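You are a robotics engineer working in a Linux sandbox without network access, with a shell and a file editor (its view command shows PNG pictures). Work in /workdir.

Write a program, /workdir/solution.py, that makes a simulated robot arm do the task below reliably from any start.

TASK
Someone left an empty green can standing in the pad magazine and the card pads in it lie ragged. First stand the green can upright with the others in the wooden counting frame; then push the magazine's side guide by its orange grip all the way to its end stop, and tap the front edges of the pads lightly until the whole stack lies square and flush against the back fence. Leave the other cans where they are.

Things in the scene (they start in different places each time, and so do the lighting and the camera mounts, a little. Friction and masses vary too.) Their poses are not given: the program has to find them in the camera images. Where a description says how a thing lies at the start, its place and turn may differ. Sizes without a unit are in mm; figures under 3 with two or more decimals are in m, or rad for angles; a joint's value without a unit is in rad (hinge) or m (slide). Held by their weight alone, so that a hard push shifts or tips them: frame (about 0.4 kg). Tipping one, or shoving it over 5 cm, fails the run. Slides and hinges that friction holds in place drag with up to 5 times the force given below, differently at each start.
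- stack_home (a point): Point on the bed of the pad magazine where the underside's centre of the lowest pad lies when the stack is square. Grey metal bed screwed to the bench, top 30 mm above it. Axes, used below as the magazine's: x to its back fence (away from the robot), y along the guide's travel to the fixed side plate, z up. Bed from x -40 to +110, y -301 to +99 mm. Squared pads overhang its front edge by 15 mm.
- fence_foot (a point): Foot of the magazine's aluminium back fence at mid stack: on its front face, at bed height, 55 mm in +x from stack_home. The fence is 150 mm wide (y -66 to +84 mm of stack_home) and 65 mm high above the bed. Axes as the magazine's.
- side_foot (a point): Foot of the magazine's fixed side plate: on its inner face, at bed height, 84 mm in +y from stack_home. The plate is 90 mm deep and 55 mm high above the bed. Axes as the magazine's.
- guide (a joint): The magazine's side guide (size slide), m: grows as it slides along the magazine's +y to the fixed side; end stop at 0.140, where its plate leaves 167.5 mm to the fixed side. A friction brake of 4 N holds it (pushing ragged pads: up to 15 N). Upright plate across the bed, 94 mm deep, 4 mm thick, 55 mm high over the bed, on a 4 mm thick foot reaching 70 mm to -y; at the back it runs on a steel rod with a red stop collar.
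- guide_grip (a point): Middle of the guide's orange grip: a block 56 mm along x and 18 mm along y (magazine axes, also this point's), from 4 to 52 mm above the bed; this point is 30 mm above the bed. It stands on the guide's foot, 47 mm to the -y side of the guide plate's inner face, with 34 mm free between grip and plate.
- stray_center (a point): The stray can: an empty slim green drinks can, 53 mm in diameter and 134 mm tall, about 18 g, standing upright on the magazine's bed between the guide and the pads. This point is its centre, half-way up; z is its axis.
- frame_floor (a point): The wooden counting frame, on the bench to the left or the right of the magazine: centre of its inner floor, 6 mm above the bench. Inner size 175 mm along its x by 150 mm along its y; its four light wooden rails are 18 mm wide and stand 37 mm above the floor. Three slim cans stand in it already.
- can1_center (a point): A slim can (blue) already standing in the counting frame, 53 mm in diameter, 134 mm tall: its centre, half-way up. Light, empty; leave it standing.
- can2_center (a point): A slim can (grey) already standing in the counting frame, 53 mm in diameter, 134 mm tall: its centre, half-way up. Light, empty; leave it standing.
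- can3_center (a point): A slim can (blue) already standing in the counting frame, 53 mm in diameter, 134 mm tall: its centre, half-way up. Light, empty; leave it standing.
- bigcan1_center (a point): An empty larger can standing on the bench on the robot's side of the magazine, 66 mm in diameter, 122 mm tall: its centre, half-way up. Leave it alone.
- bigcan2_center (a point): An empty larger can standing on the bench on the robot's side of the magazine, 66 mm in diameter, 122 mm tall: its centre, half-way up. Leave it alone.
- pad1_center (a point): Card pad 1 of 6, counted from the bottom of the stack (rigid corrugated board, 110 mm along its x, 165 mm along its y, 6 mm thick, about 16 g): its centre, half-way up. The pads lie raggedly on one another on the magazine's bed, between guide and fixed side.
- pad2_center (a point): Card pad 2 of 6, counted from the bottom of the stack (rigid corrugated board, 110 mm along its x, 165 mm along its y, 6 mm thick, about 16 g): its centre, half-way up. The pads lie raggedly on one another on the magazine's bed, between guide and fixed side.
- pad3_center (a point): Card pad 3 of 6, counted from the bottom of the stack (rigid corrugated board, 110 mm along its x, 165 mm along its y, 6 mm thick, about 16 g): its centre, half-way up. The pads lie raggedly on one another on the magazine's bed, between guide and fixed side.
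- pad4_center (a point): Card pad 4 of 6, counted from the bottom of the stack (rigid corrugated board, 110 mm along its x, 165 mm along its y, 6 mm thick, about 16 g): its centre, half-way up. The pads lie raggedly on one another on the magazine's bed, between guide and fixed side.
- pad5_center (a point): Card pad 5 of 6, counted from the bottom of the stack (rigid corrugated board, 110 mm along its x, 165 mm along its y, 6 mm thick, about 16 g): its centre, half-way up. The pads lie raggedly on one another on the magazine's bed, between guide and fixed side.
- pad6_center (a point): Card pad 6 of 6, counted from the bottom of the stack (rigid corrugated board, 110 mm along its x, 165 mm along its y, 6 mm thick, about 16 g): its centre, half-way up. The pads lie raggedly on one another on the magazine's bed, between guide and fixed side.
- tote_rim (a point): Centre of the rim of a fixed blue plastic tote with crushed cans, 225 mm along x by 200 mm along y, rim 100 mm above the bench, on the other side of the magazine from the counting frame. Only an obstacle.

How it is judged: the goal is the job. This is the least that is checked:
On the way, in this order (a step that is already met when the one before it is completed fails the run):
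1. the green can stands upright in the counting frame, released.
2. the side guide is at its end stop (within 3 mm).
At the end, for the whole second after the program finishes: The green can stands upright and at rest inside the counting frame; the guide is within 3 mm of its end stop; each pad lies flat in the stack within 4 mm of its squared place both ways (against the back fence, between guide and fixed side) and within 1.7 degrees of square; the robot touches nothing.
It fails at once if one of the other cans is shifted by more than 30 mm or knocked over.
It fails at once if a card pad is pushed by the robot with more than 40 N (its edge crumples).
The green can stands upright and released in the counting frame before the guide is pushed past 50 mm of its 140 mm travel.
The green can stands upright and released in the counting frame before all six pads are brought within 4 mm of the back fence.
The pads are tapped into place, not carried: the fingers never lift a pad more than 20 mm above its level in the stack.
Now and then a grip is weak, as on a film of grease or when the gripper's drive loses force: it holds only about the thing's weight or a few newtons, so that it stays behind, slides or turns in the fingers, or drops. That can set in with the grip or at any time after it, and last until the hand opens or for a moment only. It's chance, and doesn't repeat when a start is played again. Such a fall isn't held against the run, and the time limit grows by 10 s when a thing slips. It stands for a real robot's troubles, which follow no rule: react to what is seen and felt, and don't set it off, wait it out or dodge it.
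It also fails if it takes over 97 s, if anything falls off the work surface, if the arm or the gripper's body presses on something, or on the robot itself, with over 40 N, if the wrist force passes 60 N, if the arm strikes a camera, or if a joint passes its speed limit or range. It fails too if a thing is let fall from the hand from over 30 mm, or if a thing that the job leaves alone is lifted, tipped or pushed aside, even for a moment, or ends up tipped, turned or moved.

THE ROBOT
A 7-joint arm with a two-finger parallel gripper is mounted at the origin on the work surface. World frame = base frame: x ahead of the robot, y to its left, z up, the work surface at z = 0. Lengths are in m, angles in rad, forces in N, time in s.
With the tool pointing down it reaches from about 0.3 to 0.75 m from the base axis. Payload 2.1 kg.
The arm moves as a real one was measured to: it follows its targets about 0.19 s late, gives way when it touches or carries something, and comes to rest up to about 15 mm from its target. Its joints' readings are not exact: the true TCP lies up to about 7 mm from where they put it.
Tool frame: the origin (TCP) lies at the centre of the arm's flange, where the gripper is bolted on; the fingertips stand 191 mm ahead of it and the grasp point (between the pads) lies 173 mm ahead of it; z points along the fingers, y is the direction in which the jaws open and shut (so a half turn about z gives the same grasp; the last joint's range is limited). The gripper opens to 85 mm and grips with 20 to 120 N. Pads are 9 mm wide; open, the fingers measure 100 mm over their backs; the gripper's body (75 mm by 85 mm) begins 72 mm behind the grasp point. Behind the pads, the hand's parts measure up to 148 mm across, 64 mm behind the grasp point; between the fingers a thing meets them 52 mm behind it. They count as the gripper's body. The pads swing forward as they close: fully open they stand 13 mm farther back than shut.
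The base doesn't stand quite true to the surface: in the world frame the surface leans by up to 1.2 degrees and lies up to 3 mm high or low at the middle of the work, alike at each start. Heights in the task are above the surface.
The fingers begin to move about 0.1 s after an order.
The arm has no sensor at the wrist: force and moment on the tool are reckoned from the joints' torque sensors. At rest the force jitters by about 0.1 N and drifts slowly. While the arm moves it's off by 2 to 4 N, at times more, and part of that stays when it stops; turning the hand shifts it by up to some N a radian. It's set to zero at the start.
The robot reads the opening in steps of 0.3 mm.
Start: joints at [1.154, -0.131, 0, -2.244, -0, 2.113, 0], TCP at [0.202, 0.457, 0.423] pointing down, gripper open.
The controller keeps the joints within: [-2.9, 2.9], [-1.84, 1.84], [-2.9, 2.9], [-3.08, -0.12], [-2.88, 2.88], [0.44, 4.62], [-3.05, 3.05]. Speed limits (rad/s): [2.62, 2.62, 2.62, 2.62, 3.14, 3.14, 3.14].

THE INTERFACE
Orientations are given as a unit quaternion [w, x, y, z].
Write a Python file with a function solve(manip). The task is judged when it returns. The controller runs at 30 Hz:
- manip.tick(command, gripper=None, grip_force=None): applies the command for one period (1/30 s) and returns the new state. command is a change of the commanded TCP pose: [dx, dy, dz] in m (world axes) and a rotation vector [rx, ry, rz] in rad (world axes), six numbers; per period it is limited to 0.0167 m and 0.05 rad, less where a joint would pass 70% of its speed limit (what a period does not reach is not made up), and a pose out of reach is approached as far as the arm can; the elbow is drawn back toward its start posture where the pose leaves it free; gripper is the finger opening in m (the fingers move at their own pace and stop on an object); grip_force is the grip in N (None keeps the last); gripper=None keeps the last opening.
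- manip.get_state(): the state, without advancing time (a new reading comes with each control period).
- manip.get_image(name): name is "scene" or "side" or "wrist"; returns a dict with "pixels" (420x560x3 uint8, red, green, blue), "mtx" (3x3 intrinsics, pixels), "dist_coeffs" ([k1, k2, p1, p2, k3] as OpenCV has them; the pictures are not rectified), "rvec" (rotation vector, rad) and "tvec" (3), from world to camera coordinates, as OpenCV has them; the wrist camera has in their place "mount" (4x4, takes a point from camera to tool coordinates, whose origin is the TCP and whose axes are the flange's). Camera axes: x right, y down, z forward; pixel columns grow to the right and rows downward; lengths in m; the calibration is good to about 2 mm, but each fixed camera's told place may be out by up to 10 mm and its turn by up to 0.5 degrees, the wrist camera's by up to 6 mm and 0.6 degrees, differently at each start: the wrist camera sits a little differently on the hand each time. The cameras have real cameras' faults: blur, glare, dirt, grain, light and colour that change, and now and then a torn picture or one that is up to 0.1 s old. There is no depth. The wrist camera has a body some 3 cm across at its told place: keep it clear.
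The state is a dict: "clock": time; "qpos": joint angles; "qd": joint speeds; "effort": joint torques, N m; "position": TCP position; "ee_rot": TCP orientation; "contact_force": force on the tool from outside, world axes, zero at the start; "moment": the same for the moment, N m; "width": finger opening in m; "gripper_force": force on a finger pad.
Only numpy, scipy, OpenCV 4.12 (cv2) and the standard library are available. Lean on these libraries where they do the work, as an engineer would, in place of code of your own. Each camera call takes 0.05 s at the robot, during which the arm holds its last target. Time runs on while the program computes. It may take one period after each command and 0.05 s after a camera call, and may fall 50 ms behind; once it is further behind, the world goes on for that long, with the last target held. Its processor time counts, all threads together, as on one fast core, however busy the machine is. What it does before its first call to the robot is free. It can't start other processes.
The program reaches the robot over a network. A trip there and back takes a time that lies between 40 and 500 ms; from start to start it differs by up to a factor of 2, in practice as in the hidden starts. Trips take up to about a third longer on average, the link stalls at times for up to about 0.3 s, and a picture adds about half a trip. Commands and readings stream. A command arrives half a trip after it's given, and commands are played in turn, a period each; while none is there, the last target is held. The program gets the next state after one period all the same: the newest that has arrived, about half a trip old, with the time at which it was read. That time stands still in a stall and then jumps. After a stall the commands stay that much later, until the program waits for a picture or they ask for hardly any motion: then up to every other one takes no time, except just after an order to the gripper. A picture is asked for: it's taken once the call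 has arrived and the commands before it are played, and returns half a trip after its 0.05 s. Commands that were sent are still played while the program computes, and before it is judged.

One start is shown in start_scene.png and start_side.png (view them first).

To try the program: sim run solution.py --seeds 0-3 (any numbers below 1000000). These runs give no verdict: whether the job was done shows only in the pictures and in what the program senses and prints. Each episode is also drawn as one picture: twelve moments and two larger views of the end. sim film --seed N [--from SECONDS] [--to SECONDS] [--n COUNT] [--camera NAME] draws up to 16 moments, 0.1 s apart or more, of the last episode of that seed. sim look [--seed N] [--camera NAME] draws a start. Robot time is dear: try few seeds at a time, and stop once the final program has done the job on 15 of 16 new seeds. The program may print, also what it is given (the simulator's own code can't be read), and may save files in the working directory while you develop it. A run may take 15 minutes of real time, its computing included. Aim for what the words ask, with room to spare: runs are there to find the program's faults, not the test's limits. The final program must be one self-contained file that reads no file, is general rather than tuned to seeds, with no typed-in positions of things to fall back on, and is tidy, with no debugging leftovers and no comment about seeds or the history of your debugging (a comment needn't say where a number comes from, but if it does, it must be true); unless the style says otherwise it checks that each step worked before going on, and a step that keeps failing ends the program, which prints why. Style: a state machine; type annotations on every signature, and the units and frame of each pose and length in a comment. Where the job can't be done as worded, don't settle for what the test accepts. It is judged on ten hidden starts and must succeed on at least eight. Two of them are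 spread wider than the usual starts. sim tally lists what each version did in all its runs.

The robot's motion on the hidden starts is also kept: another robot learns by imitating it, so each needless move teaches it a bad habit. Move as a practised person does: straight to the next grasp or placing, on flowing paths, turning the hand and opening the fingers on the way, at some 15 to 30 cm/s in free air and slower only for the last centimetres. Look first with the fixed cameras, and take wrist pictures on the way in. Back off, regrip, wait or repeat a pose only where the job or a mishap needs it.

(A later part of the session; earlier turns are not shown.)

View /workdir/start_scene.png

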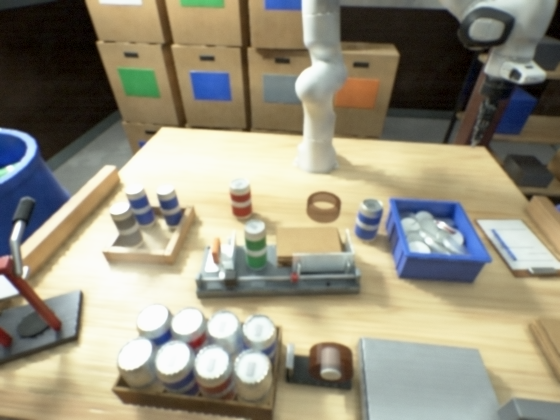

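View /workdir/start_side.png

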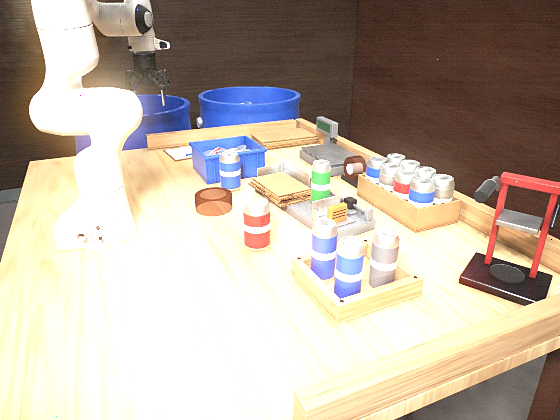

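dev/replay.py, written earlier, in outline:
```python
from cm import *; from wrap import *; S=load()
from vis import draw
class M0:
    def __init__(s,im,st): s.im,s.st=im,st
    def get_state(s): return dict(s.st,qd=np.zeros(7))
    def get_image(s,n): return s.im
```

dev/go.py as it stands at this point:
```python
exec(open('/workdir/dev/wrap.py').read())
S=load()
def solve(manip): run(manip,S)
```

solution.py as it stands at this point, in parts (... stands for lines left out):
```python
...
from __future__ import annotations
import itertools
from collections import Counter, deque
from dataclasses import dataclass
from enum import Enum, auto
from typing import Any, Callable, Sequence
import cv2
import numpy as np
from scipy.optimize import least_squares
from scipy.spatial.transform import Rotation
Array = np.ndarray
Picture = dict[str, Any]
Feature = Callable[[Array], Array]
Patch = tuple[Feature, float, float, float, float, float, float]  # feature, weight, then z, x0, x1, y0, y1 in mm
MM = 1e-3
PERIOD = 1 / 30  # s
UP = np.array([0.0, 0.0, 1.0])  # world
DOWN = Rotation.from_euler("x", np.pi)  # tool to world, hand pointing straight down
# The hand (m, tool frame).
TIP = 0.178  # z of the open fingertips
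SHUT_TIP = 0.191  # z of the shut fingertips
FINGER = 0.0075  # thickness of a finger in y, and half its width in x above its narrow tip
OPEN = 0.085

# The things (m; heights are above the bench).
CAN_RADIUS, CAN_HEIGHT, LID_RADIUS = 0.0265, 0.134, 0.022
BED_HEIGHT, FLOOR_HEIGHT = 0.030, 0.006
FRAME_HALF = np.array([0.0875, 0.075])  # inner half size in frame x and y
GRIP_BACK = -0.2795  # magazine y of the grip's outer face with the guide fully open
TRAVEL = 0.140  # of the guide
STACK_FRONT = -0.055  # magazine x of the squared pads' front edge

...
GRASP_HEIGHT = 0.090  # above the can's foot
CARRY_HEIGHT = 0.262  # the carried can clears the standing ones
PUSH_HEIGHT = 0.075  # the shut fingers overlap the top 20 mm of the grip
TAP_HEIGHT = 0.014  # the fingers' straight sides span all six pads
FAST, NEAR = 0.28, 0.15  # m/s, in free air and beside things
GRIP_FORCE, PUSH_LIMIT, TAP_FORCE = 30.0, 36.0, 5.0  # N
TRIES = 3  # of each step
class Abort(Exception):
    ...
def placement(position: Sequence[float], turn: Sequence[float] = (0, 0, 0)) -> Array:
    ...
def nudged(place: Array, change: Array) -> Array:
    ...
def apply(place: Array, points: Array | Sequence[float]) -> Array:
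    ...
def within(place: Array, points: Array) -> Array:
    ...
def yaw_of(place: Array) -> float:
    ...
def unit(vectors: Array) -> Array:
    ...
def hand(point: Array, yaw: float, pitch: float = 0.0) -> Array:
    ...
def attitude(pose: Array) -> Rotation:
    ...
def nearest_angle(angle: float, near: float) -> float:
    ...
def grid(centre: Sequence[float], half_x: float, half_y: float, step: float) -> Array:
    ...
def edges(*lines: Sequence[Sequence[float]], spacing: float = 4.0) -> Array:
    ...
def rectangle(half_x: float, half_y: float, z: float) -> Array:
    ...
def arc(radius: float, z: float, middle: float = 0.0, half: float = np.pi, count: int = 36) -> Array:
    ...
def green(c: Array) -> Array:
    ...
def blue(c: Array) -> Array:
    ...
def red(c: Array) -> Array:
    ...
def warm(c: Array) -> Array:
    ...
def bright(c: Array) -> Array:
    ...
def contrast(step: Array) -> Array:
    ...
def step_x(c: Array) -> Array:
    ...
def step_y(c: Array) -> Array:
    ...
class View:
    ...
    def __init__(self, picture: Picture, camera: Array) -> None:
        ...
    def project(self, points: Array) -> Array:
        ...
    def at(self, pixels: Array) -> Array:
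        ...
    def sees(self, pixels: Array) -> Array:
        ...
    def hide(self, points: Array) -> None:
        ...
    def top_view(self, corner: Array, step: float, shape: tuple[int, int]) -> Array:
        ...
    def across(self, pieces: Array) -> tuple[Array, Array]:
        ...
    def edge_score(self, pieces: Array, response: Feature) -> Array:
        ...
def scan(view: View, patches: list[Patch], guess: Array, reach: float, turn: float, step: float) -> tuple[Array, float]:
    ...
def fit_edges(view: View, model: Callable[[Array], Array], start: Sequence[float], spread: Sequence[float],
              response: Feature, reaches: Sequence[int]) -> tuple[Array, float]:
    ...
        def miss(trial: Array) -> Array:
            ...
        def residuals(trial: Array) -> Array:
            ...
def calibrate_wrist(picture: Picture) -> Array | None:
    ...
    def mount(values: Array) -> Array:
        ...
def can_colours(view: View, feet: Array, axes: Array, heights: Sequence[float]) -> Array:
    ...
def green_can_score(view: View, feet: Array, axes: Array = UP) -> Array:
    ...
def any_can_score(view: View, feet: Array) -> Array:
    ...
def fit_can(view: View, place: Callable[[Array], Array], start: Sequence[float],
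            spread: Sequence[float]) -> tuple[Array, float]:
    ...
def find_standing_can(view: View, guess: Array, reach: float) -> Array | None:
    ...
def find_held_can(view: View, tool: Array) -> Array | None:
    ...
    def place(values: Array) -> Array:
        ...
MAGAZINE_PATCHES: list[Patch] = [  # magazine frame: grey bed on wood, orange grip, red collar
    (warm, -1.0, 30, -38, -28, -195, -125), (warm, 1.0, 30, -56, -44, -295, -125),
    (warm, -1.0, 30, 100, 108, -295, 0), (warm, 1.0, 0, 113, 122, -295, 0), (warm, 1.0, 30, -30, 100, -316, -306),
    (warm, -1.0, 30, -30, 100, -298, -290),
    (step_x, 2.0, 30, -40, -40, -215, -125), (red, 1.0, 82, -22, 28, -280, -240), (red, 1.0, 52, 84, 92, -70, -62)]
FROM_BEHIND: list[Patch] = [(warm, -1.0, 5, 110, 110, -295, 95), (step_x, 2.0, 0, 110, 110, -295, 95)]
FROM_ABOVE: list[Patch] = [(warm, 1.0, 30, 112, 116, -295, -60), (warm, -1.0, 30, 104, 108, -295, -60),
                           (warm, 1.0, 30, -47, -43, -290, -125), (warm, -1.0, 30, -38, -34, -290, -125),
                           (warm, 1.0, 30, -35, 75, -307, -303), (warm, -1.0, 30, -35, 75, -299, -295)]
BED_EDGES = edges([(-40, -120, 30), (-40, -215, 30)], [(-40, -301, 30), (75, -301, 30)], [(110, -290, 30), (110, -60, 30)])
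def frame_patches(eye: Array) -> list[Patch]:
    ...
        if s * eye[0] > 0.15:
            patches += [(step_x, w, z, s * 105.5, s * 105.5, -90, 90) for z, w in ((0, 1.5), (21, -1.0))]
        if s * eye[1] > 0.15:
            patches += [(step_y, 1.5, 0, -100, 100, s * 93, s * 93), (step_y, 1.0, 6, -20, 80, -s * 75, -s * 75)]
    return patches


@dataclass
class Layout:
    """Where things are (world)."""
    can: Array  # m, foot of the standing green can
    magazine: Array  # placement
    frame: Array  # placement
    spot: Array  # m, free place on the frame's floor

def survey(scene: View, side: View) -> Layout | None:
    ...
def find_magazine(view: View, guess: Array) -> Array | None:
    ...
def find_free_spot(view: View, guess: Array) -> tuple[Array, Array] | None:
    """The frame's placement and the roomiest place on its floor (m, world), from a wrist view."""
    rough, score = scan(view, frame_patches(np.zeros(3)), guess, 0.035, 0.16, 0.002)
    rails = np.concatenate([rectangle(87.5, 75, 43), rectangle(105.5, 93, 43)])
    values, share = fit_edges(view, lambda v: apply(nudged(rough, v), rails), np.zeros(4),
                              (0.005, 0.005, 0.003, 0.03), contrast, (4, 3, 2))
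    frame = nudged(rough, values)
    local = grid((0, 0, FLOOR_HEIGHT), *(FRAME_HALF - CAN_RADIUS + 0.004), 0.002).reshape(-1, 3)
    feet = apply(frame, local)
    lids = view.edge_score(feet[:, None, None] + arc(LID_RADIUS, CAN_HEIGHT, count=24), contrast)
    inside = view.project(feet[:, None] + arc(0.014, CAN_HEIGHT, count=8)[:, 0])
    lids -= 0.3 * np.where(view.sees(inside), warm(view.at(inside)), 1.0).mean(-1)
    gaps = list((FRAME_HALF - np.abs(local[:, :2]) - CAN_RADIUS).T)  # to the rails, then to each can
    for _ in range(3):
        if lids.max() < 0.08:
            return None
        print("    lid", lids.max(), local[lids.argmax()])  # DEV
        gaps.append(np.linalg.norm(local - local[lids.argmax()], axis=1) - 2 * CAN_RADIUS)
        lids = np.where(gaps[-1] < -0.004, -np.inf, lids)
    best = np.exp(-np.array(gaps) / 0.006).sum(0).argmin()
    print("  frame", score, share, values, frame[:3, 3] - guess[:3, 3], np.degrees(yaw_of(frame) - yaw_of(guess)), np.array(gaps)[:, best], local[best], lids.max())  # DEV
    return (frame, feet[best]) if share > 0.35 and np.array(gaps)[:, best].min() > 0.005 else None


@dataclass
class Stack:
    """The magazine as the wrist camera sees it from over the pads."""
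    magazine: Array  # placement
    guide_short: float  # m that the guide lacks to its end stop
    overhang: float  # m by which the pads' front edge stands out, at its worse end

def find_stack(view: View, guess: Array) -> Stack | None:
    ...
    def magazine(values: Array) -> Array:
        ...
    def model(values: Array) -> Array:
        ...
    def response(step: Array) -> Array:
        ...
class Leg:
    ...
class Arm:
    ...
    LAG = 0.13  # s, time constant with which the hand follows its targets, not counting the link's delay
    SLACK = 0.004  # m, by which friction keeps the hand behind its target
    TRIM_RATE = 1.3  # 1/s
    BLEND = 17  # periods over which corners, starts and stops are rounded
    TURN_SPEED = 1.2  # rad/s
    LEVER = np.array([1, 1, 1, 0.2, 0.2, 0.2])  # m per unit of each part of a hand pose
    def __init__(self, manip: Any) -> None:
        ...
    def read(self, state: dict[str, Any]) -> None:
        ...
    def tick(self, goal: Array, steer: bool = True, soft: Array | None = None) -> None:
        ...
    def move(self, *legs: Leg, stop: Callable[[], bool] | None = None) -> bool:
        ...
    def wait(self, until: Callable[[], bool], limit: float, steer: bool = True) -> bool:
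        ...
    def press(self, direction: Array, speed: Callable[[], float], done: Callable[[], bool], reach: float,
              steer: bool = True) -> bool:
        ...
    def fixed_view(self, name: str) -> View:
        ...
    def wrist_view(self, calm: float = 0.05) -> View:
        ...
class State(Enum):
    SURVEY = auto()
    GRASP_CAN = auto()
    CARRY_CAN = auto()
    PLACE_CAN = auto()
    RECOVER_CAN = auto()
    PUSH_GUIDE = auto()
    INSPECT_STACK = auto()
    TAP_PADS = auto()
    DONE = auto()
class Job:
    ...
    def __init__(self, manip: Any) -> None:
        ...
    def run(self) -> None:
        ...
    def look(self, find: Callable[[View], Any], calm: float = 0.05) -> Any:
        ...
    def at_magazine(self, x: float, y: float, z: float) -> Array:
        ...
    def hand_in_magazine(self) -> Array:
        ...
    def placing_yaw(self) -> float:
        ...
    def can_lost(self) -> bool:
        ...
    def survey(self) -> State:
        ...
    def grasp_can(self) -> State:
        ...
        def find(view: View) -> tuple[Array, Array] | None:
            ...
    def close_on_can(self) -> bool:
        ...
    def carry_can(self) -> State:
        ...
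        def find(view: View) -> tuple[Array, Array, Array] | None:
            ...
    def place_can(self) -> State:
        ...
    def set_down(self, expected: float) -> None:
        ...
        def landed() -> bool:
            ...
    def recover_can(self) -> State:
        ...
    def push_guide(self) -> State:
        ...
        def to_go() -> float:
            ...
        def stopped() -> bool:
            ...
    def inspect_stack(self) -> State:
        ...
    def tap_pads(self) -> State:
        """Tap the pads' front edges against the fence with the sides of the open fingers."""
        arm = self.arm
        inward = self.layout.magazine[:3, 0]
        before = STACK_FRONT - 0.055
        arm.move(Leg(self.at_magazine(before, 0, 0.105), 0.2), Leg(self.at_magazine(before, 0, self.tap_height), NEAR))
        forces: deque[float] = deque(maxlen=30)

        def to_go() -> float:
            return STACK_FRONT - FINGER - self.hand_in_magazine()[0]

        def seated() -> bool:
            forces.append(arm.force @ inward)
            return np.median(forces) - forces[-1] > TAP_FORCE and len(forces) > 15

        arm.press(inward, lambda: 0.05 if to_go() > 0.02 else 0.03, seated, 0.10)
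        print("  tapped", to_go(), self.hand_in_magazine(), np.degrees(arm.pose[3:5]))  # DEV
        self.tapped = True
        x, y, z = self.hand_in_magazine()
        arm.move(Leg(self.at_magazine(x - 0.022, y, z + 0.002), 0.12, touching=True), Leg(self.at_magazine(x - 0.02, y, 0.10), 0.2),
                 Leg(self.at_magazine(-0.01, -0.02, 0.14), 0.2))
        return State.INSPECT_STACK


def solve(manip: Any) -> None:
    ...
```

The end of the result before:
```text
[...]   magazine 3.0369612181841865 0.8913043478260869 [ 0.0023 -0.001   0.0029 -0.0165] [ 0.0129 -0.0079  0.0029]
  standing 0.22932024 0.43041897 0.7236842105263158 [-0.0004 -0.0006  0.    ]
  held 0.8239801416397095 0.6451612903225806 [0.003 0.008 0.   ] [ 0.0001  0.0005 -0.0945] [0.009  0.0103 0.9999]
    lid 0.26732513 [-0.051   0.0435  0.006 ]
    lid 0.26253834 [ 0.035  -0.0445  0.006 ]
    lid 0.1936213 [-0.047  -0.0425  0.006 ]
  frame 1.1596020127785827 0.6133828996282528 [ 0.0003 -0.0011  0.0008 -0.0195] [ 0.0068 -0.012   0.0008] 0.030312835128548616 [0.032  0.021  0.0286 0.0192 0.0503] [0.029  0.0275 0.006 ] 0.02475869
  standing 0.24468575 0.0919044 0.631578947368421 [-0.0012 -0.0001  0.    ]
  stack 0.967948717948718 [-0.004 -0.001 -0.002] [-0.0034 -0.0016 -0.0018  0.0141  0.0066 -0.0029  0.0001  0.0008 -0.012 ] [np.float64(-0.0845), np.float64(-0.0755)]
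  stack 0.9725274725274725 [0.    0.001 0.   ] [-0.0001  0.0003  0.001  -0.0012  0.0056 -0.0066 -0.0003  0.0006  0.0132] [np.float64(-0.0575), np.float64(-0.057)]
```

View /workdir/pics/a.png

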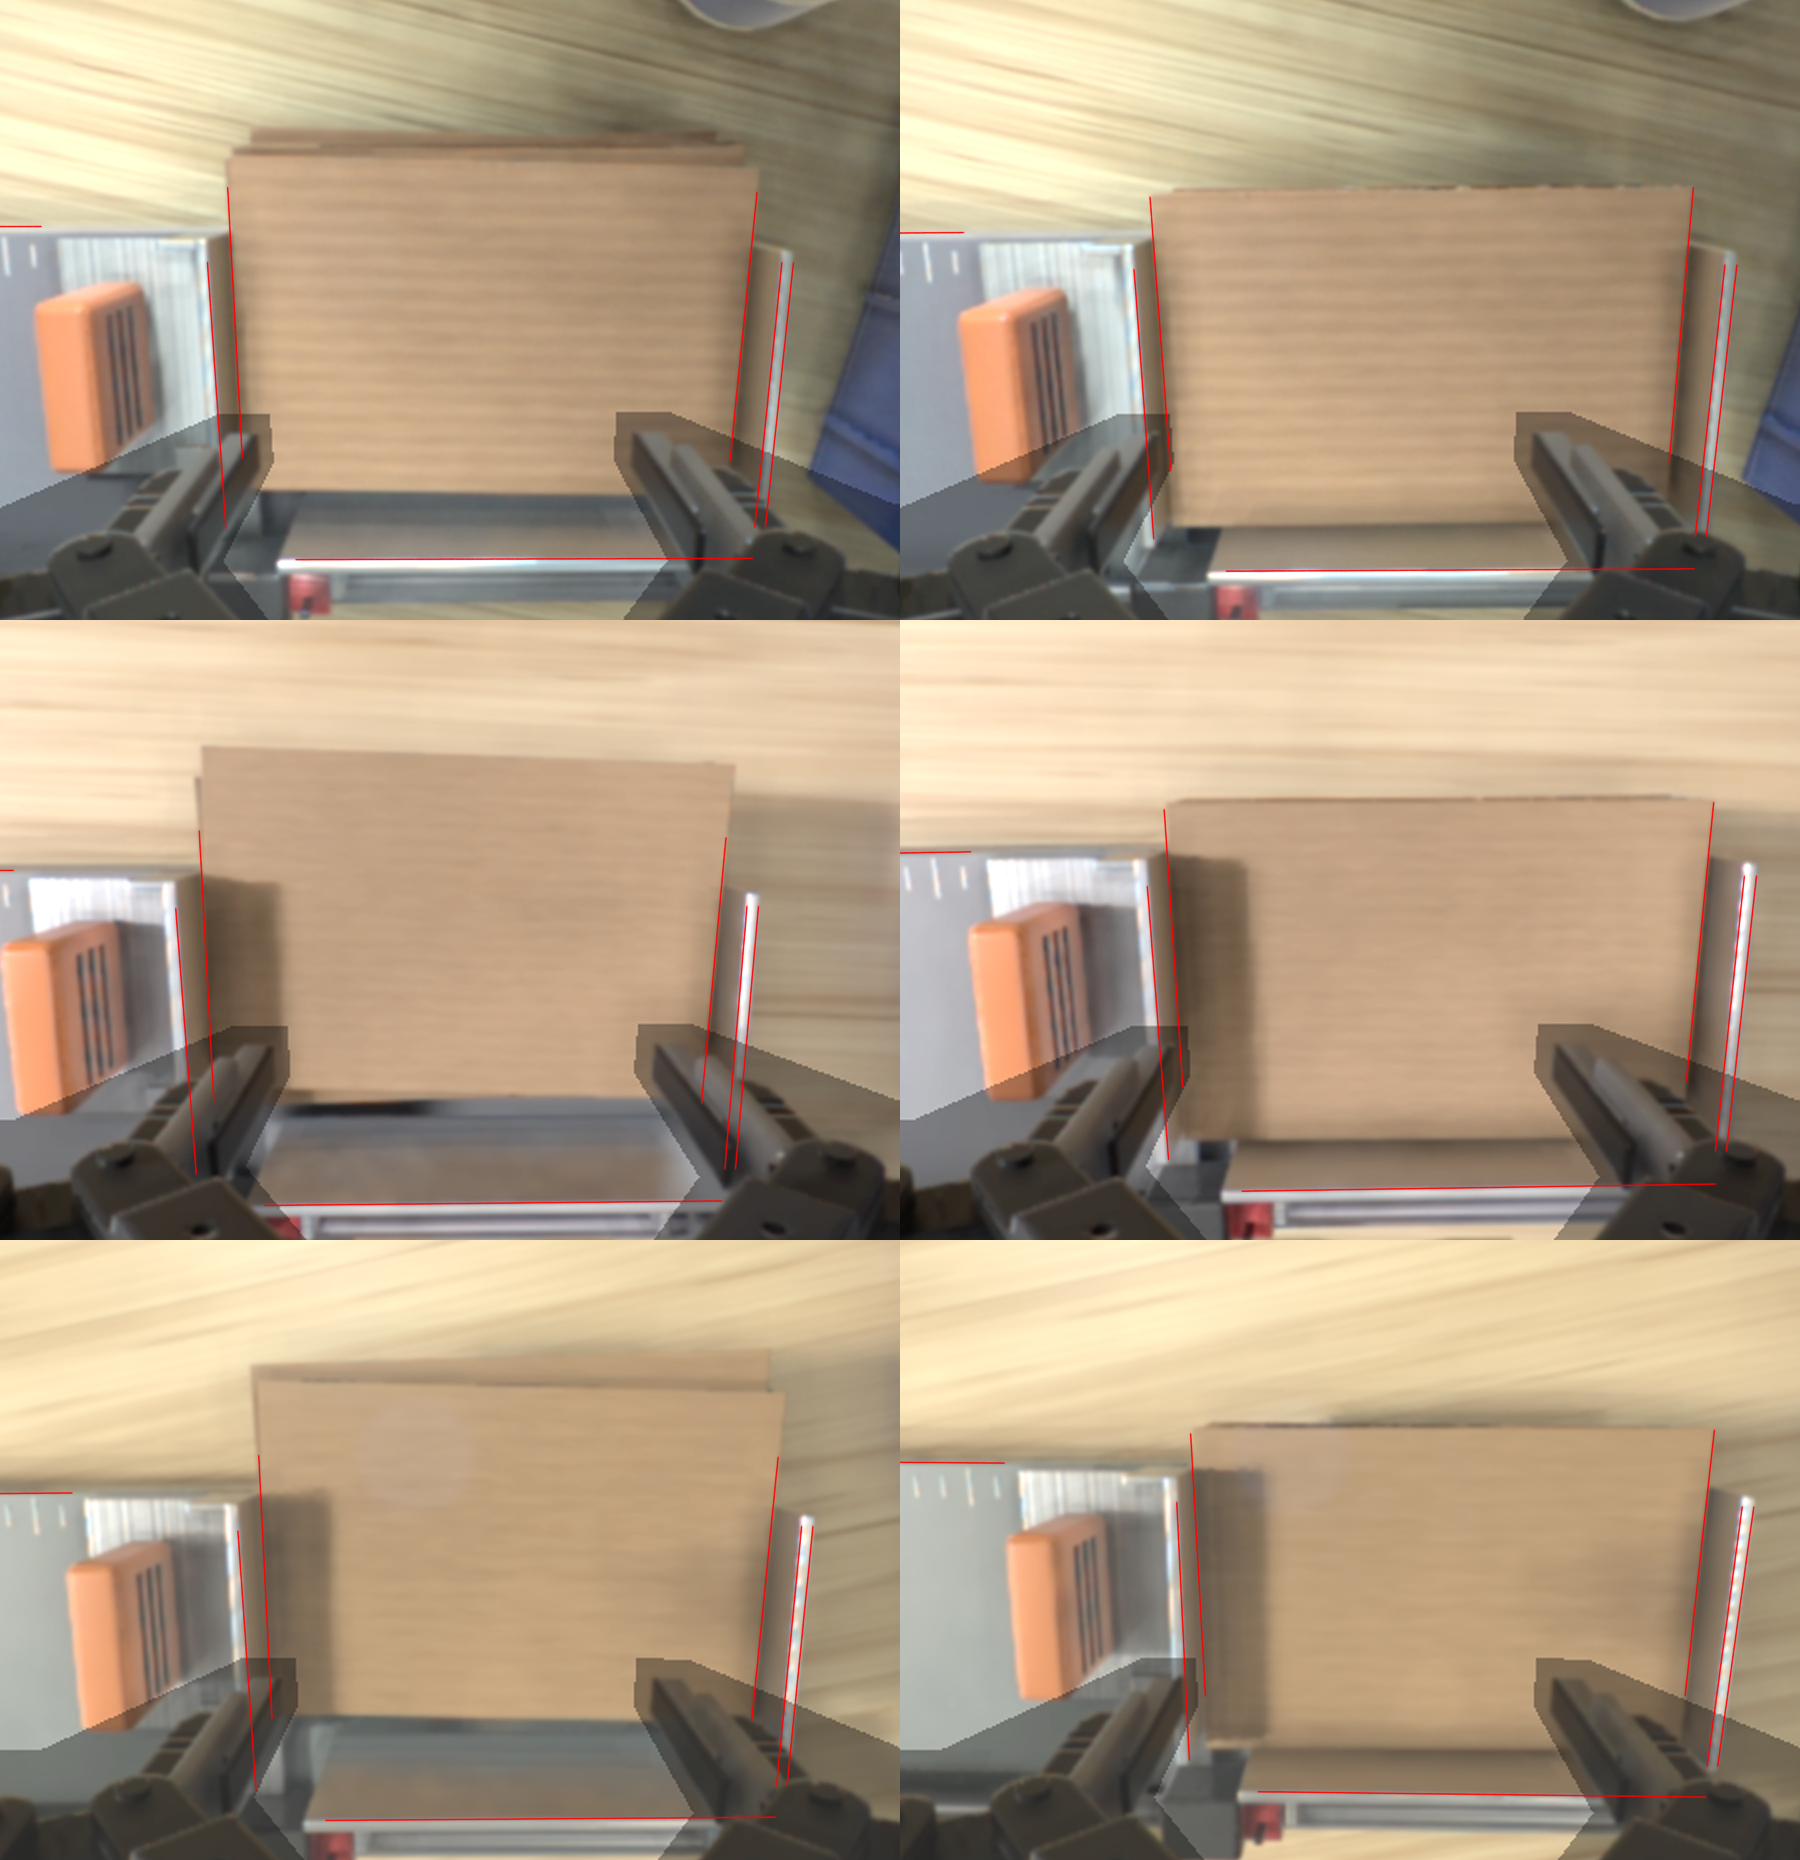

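```bash
cd /workdir; cat > dev/fm.py <<'E'
from replay import *
sx,sy,br,wm=S.step_x,S.step_y,S.bright,S.warm
def base(): return S.frame_patches(np.zeros(3))
def screws(w=.4):
    P=[]
    for a in (-1,1):
        for b in(-1,1): P+=[(br,-w,43,a*92-2,a*92+2,b*84-2,b*84+2),(br,w,43,a*92-6,a*92+6,b*84-6,b*84+6)]
    return P
def inner(w=.25):
    P=[]
    for s in(-1,1): P+=[(br,w,43,s*93-3,s*93+3,-70,70),(br,-w,43,s*82-3,s*82+3,-70,70),(br,w,43,-80,80,s*80-3,s*80+3),(br,-w,43,-80,80,s*70-3,s*70+3)]
    return P
def rails(w=.6):
    P=[]
    for s in(-1,1): P+=[(S.red,w,43,s*96-6,s*96+6,-90,90),(S.red,-w,43,s*114-5,s*114+5,-90,90),(S.red,w,43,-100,100,s*84-6,s*84+6),(S.red,-w,43,-100,100,s*102-5,s*102+5)]
    return P
for f in sorted(glob.glob('data/r*')):
    log,pics,mount,L=pickle.load(open(f,'rb'))
    P=[p for p in pics if p[0]=='carry_can' and p[1]=='wrist']
    if not P: continue
    a,v=wv(P[-1],mount);F=L['frame'];o=f[5:9]
    for n,pa in (('base',base()),('screws',screws()),('inner',inner()),('rails',rails())):
        sc=S.scan(v,pa,F,.003,.02,.002)[1]
        riv=max(S.scan(v,pa,F@S.placement((x,y,0)),.007,.06,.002)[1] for x in(-.018,0,.018) for y in(-.018,0,.018) if x or y)
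        o+='  %s %.2f (%+.2f)'%(n,sc,sc-riv)
    print(o)
E
python3 dev/fm.py; python3 dev/replay.py carry r00 >/dev/null
```

View /workdir/pics/a.png

```text
r000  base 1.27 (+0.12)  screws 0.24 (+0.08)  inner 0.23 (+0.06)  rails -0.06 (-0.03)
r001  base 1.27 (+0.04)  screws 0.49 (+0.28)  inner 0.33 (+0.15)  rails 0.09 (+0.03)
r002  base 1.11 (+0.01)  screws 0.39 (+0.15)  inner 0.25 (+0.09)  rails -0.09 (-0.06)
r003  base 1.14 (+0.02)  screws 0.30 (+0.15)  inner 0.27 (+0.02)  rails -0.01 (-0.02)
```

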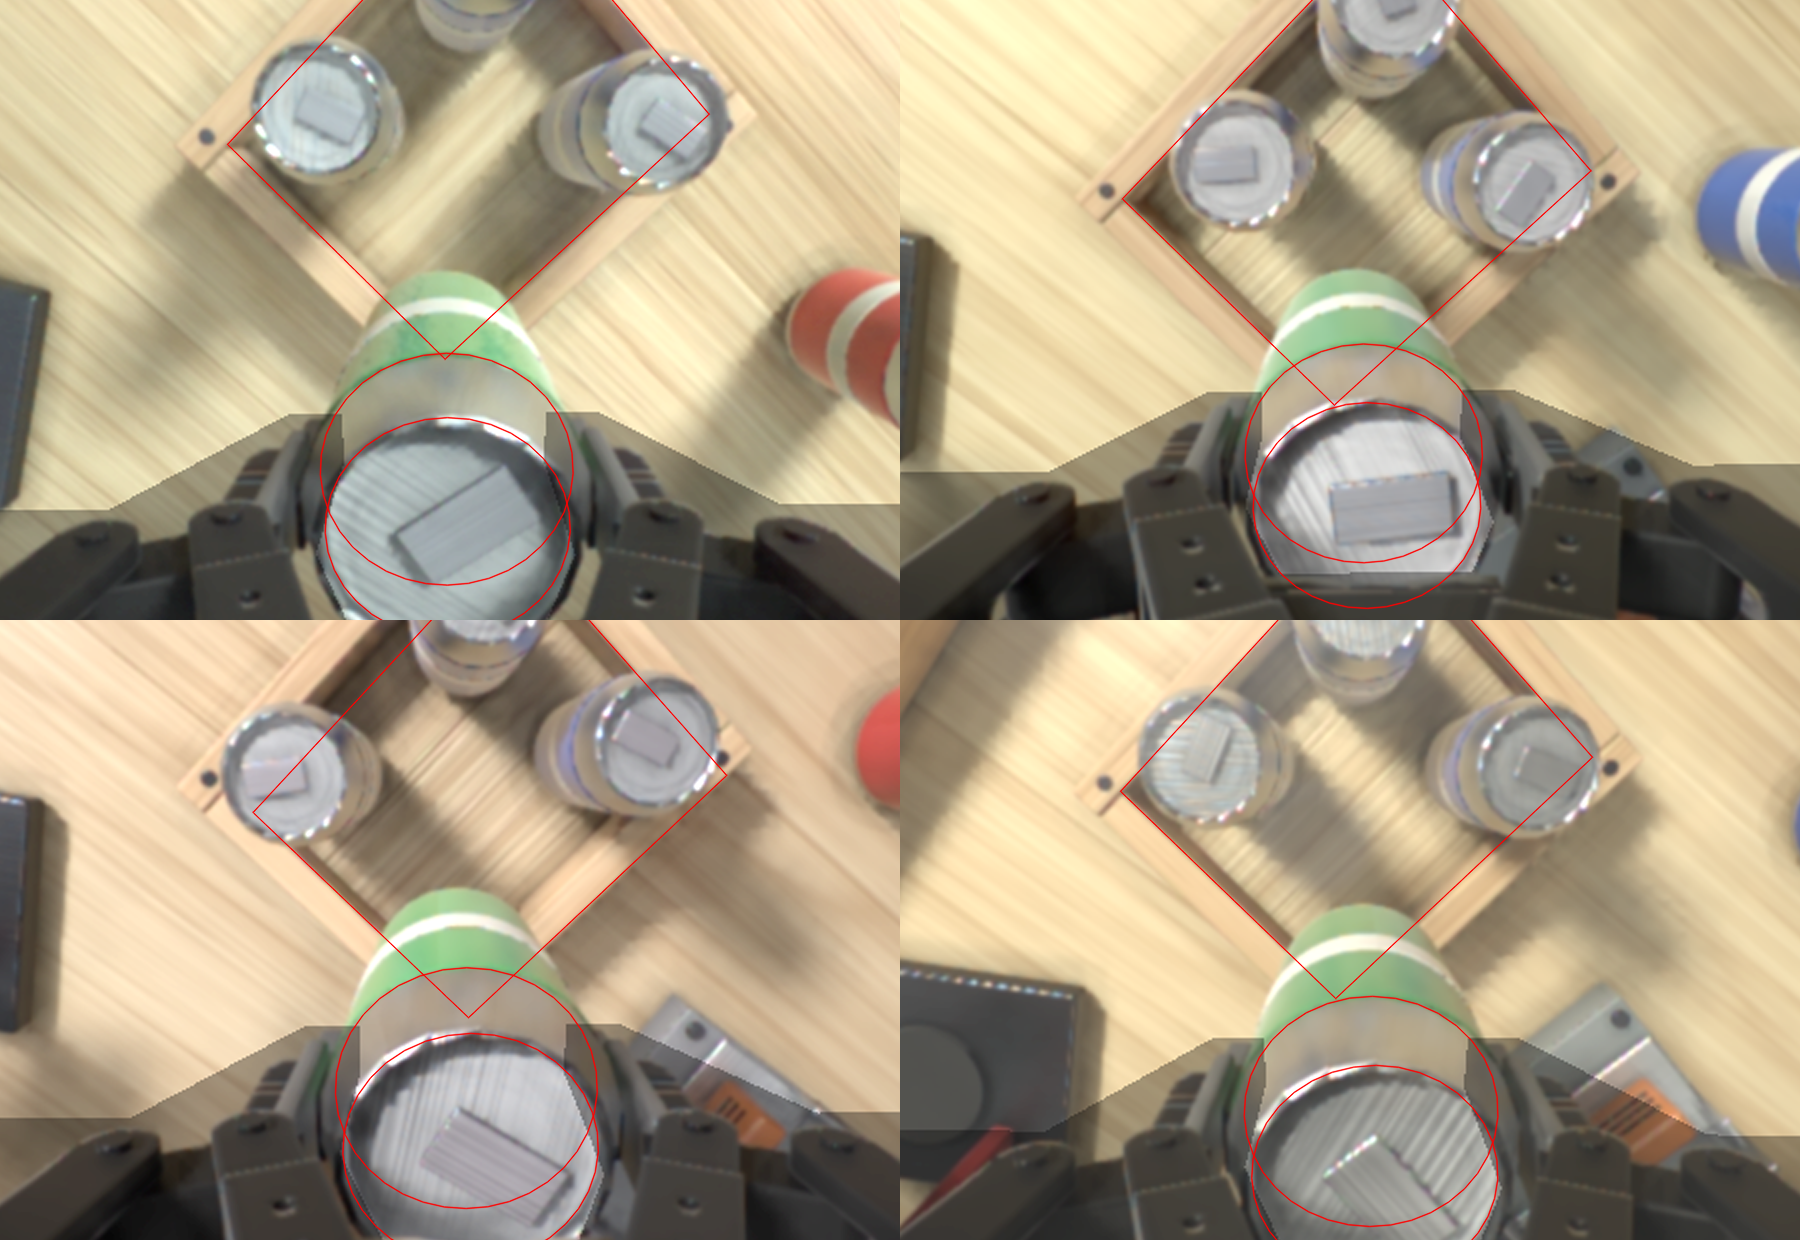

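```bash
cd /workdir; python3 - <<'E'
s=open('solution.py').read()
def rep(a,b):
    global s
    assert s.count(a)>=1,a
    s=s.replace(a,b)
rep('''@dataclass
class Layout:''','''FRAME_DETAILS: list[Patch] = [  # frame frame, seen from close above: dark corner screws, rails lighter than their inner walls
    *[(bright, w, 43, x - r, x + r, y - r, y + r) for x in (-92, 92) for y in (-84, 84) for r, w in ((2, -0.7), (6, 0.7))],
    *[(bright, w, 43, s * x - 1, s * x + 1, -70, 70) for s in (-1, 1) for x, w in ((91, 0.6), (85, -0.6))],
    *[(bright, w, 43, -80, 80, s * y - 1, s * y + 1) for s in (-1, 1) for y, w in ((79, 0.6), (73, -0.6))]]


@dataclass
class Layout:'''.replace("# frame frame, seen from close above","# the frame from close above"))
rep("scan(view, frame_patches(np.zeros(3)), guess","scan(view, frame_patches(np.zeros(3)) + FRAME_DETAILS, guess")
rep("0.0265, 0.134, 0.022","0.0265, 0.134, 0.0212")
rep("self.at_magazine(-0.01, -0.02, 0.14)","self.at_magazine(0.006, -0.02, 0.14)")
open('solution.py','w').write(s)
E
sed -i "s/(('base',base()),.*):/(('base',base()),('all',base()+S.FRAME_DETAILS)):/" dev/fm.py; python3 dev/fm.py; sim run dev/go.py --seeds 5-8
```

```text
r000  base 1.27 (+0.12)  all 2.15 (+0.64)
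r001  base 1.27 (+0.04)  all 2.82 (+1.37)
r002  base 1.11 (+0.01)  all 2.31 (+0.77)
r003  base 1.14 (+0.02)  all 2.27 (+0.59)
seed 5: ran (29.59 s, 1.11 s of it while the program computed)
  peaks (forces smoothed over 0.04 s; joint_speed as a share of its limit): {'wrist_N': 29.06, 'joint_speed': 0.23}
  printed:
      0.0 s  SURVEY
      survey 0.73599434 2.0403966169277163 1.59744973674799 [59.5 10.4 29.3  2.9] [0.4807 0.1128] -6.8754935415698535 [0.3448 0.3657] -8.594366926962323 [-0.0072 -0.1548  0.03  ]
      0.0 s  GRASP_CAN
      magazine 3.4496945839013944 0.8247422680412371 [-0.0016  0.0001  0.0038 -0.    ] [0.0026 0.0018 0.0038]
      standing 0.19683917 0.52418375 0.6578947368421053 [-0.0006 -0.0007  0.    ]
      6.4 s  CARRY_CAN
      held 0.9281105880737305 0.5 [0.009 0.034 0.02 ] [ 0.0046  0.0001 -0.1242] [ 0.0363 -0.0084  0.9993]
        lid 0.27199048 [-0.061   0.0435  0.006 ]
        lid 0.26556405 [-0.057  -0.0465  0.006 ]
        lid 0.26078302 [ 0.035  -0.0485  0.006 ]
      frame 1.8087506168165297 0.5448028673835126 [-0.0006  0.0017 -0.0046 -0.0023] [ 0.0014  0.0136 -0.0046] -0.13002807060876959 [0.04   0.023  0.031  0.0532 0.0223] [0.021  0.0255 0.006 ] 0.03913536
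     10.4 s  PLACE_CAN
      landed [-0.0001 -0.0005  0.001 ] 0.12515177157198903
      standing 0.23354168 0.10192895 0.631578947368421 [ 0.0011 -0.0009  0.    ]
      stands at [0.0146 0.0286 0.006 ]
     13.8 s  PUSH_GUIDE
      pushed (np.float64(0.00016194481356149315), np.float64(11.341740168411814)) (np.float64(-0.000488437776693551), np.float64(23.850243279898354))
     21.7 s  INSPECT_STACK
      stack 0.9085714285714286 [-0.002  0.    -0.004] [-0.0018 -0.001  -0.0035 -0.0017  0.0023 -0.0035 -0.0015  0.0008 -0.0175] [np.float64(-0.081), np.float64(-0.0775)]
     22.2 s  TAP_PADS
      tapped 0.00401441456948165 [-0.0665  0.002   0.0173] [ 0.3938 -0.6183]
     27.1 s  INSPECT_STACK
      stack 0.9602272727272727 [ 0.     0.002 -0.002] [-0.0009 -0.0004  0.0015  0.0058  0.0069 -0.0071 -0.0029  0.0009 -0.0076] [np.float64(-0.0565), np.float64(-0.0545)]
    Done: the can stands in the frame, the guide is shut and the stack is square.
    saved r004_18121
seed 6: ran (31.96 s, 1.08 s of it while the program computed)
  peaks (forces smoothed over 0.04 s; joint_speed as a share of its limit): {'wrist_N': 34.26, 'joint_speed': 0.27}
  printed:
      0.0 s  SURVEY
      survey 0.90710115 1.8927356579635126 1.5326963454904645 [57.7 23.5 37.8  2.6] [0.5866 0.0033] -3.4377467707849108 [0.5153 0.31  ] -1.7188733853924392 [-0.0021 -0.1587  0.03  ]
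      0.0 s  GRASP_CAN
      magazine 2.0116389076041643 0.8571428571428571 [ 0.0004  0.0005  0.0028 -0.0001] [ 0.0104 -0.0004  0.0028]
      standing 0.19904001 0.13368559 0.618421052631579 [0.0001 0.0002 0.    ]
      6.8 s  CARRY_CAN
      held 0.7509641199111938 0.6923076923076923 [ 0.     0.004 -0.02 ] [-0.0003 -0.0002 -0.0929] [-0.021   0.0017  0.9998]
        lid 0.28364965 [-0.063   0.0435  0.006 ]
        lid 0.26052007 [ 0.015  -0.0465  0.006 ]
        lid 0.25910622 [-0.063  -0.0425  0.006 ]
      frame 2.107061356122492 0.6007194244604317 [0.0002 0.0011 0.0014 0.0045] [0.0087 0.0065 0.0014] -2.0359591433269473 [0.032  0.021  0.0404 0.0223 0.0626] [0.029  0.0275 0.006 ] 0.07207678
     11.0 s  PLACE_CAN
      landed [ 0.0005  0.0006 -0.0064] 0.08657022702533972
      standing 0.24955817 0.021538258 0.6052631578947368 [ 0.0005 -0.      0.    ]
      stands at [0.0284 0.0284 0.006 ]
     15.7 s  PUSH_GUIDE
      pushed (np.float64(0.002528138729609025), np.float64(22.06321241601917)) (np.float64(0.0021132516819968306), np.float64(28.75806534847944))
     24.0 s  INSPECT_STACK
      stack 0.8977272727272727 [-0.005  0.    -0.002] [-0.0051 -0.0001 -0.0016  0.0081  0.0016 -0.0024 -0.0005  0.0008 -0.0147] [np.float64(-0.082), np.float64(-0.0795)]
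     24.6 s  TAP_PADS
      tapped 0.003125016750282039 [-0.0656  0.0007  0.0175] [ 0.0524 -0.5546]
     29.8 s  INSPECT_STACK
      stack 0.9828571428571429 [0.    0.001 0.   ] [ 0.0003  0.0004  0.      0.0015  0.0054 -0.0091 -0.0004  0.0013  0.0035] [np.float64(-0.056), np.float64(-0.0555)]
    Done: the can stands in the frame, the guide is shut and the stack is square.
    saved r006_16518
seed 7: ran (29.92 s, 1.04 s of it while the program computed)
  peaks (forces smoothed over 0.04 s; joint_speed as a share of its limit): {'wrist_N': 30.48, 'joint_speed': 0.5}
  printed:
      0.0 s  SURVEY
      survey 1.1869761 2.5839164435094926 1.883393817404358 [43.  32.7 27.   1.6] [0.4989 0.0739] -6.8754935415698535 [ 0.4103 -0.4612] 5.156620156177446 [ 0.0108 -0.1638  0.03  ]
      0.0 s  GRASP_CAN
      magazine 2.5095444958947546 0.89 [-0.0067 -0.0019  0.0013  0.0314] [ 0.0163 -0.0069  0.0013]
      standing 0.219316 0.18183613 0.7105263157894737 [ 0.0001 -0.0009  0.    ]
      6.6 s  CARRY_CAN
      held 0.9414950580596924 0.7647058823529411 [ 0.0015  0.006  -0.02  ] [ 0.0012 -0.0002 -0.096 ] [-0.0059  0.0003  1.    ]
        lid 0.3369884 [-0.055   0.0435  0.006 ]
        lid 0.33434406 [-0.053  -0.0405  0.006 ]
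        lid 0.32296538 [ 0.019  -0.0425  0.006 ]
      frame 2.7064368230667433 0.631768953068592 [ 0.0004 -0.0009 -0.0015 -0.0007] [ 0.0113 -0.0099 -0.0015] -0.0420238740659403 [0.028  0.019  0.0361 0.0579 0.0203] [0.033  0.0295 0.006 ] 0.05365216
     10.2 s  PLACE_CAN
      landed [ 0.0006 -0.0016 -0.0084] 0.08759589287436409
      standing 0.2578057 0.10276222 0.5 [-0.0003 -0.0008  0.    ]
      stands at [0.0354 0.0254 0.006 ]
     15.3 s  PUSH_GUIDE
      pushed (np.float64(-0.0006320261742105704), np.float64(12.653714474639832)) (np.float64(-0.0013818924510665131), np.float64(26.142993538055975))
     22.0 s  INSPECT_STACK
      stack 0.93048128342246 [-0.003  0.    -0.002] [-0.004  -0.0005 -0.0016  0.0108  0.0057 -0.0037 -0.0006  0.0009 -0.0107] [np.float64(-0.068), np.float64(-0.069)]
     22.5 s  TAP_PADS
      tapped 0.0038321738055463184 [-0.0663  0.0017  0.0151] [0.0434 0.1207]
     27.7 s  INSPECT_STACK
      stack 0.9666666666666667 [ 0.     0.002 -0.002] [ 0.0002  0.0012 -0.0008 -0.0021  0.0082 -0.0078 -0.      0.0009  0.0114] [np.float64(-0.056), np.float64(-0.0565)]
    Done: the can stands in the frame, the guide is shut and the stack is square.
    saved r005_15311
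seed 8: ran (31.56 s, 1.04 s of it while the program computed)
  peaks (forces smoothed over 0.04 s; joint_speed as a share of its limit): {'wrist_N': 29.78, 'joint_speed': 0.25}
  printed:
      0.0 s  SURVEY
      survey 0.8606534 2.053020833945837 1.7620398426934123 [30.3 17.8 43.5  7.4] [0.521  0.0671] 8.594366926962389 [0.4797 0.3028] -1.7188733853924392 [ 0.0143 -0.1661  0.03  ]
      0.0 s  GRASP_CAN
      magazine 3.078443451085554 0.9032258064516129 [ 0.0037  0.0011  0.0019 -0.0184] [-0.003   0.0047  0.0019]
      standing 0.25955722 0.45011497 0.7105263157894737 [-0.     -0.0007  0.    ]
      7.1 s  CARRY_CAN
      held 1.0631520042419433 0.6617647058823529 [0.0015 0.008  0.    ] [-0.     -0.0003 -0.0958] [-0.0053 -0.0017  1.    ]
        lid 0.2751064 [-0.055   0.0415  0.006 ]
        lid 0.26104945 [ 0.045  -0.0465  0.006 ]
        lid 0.25881436 [-0.043  -0.0485  0.006 ]
      frame 2.5334946832030454 0.7427536231884058 [-0.0013  0.0004 -0.0018  0.0118] [-0.0103  0.0152 -0.0018] -1.613467537839935 [0.036  0.023  0.0286 0.0217 0.0475] [0.025  0.0255 0.006 ] 0.036645
     10.9 s  PLACE_CAN
      landed [ 0.0008  0.0014 -0.0055] 0.09037283525775114
      standing 0.22869694 0.1279769 0.5394736842105263 [-0.0015 -0.0008  0.    ]
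      stands at [0.0264 0.0277 0.006 ]
     15.4 s  PUSH_GUIDE
      pushed (np.float64(0.004818898959888823), np.float64(10.133780558796824)) (np.float64(0.004090735639764892), np.float64(22.447371741229418))
     23.3 s  INSPECT_STACK
      stack 0.9488636363636364 [-0.004  0.    -0.002] [-0.0033 -0.0002 -0.0022 -0.0024  0.0021 -0.0064 -0.0002  0.0007 -0.0024] [np.float64(-0.0845), np.float64(-0.084)]
     24.0 s  TAP_PADS
      tapped 0.0037183908746191707 [-0.0662  0.0007  0.015 ] [0.0993 0.7268]
     29.3 s  INSPECT_STACK
      stack 0.9887005649717514 [0.    0.001 0.   ] [-0.      0.0003  0.0001  0.0026  0.0039 -0.0073 -0.0003  0.0006  0.0057] [np.float64(-0.056), np.float64(-0.056)]
    Done: the can stands in the frame, the guide is shut and the stack is square.
    saved r007_18510
seed 5 drawn, picture: /workdir/pics/film_18_5.png
seed 6 drawn, picture: /workdir/pics/film_18_6.png
seed 7 drawn, picture: /workdir/pics/film_18_7.png
seed 8 drawn, picture: /workdir/pics/film_18_8.png
4 run
```

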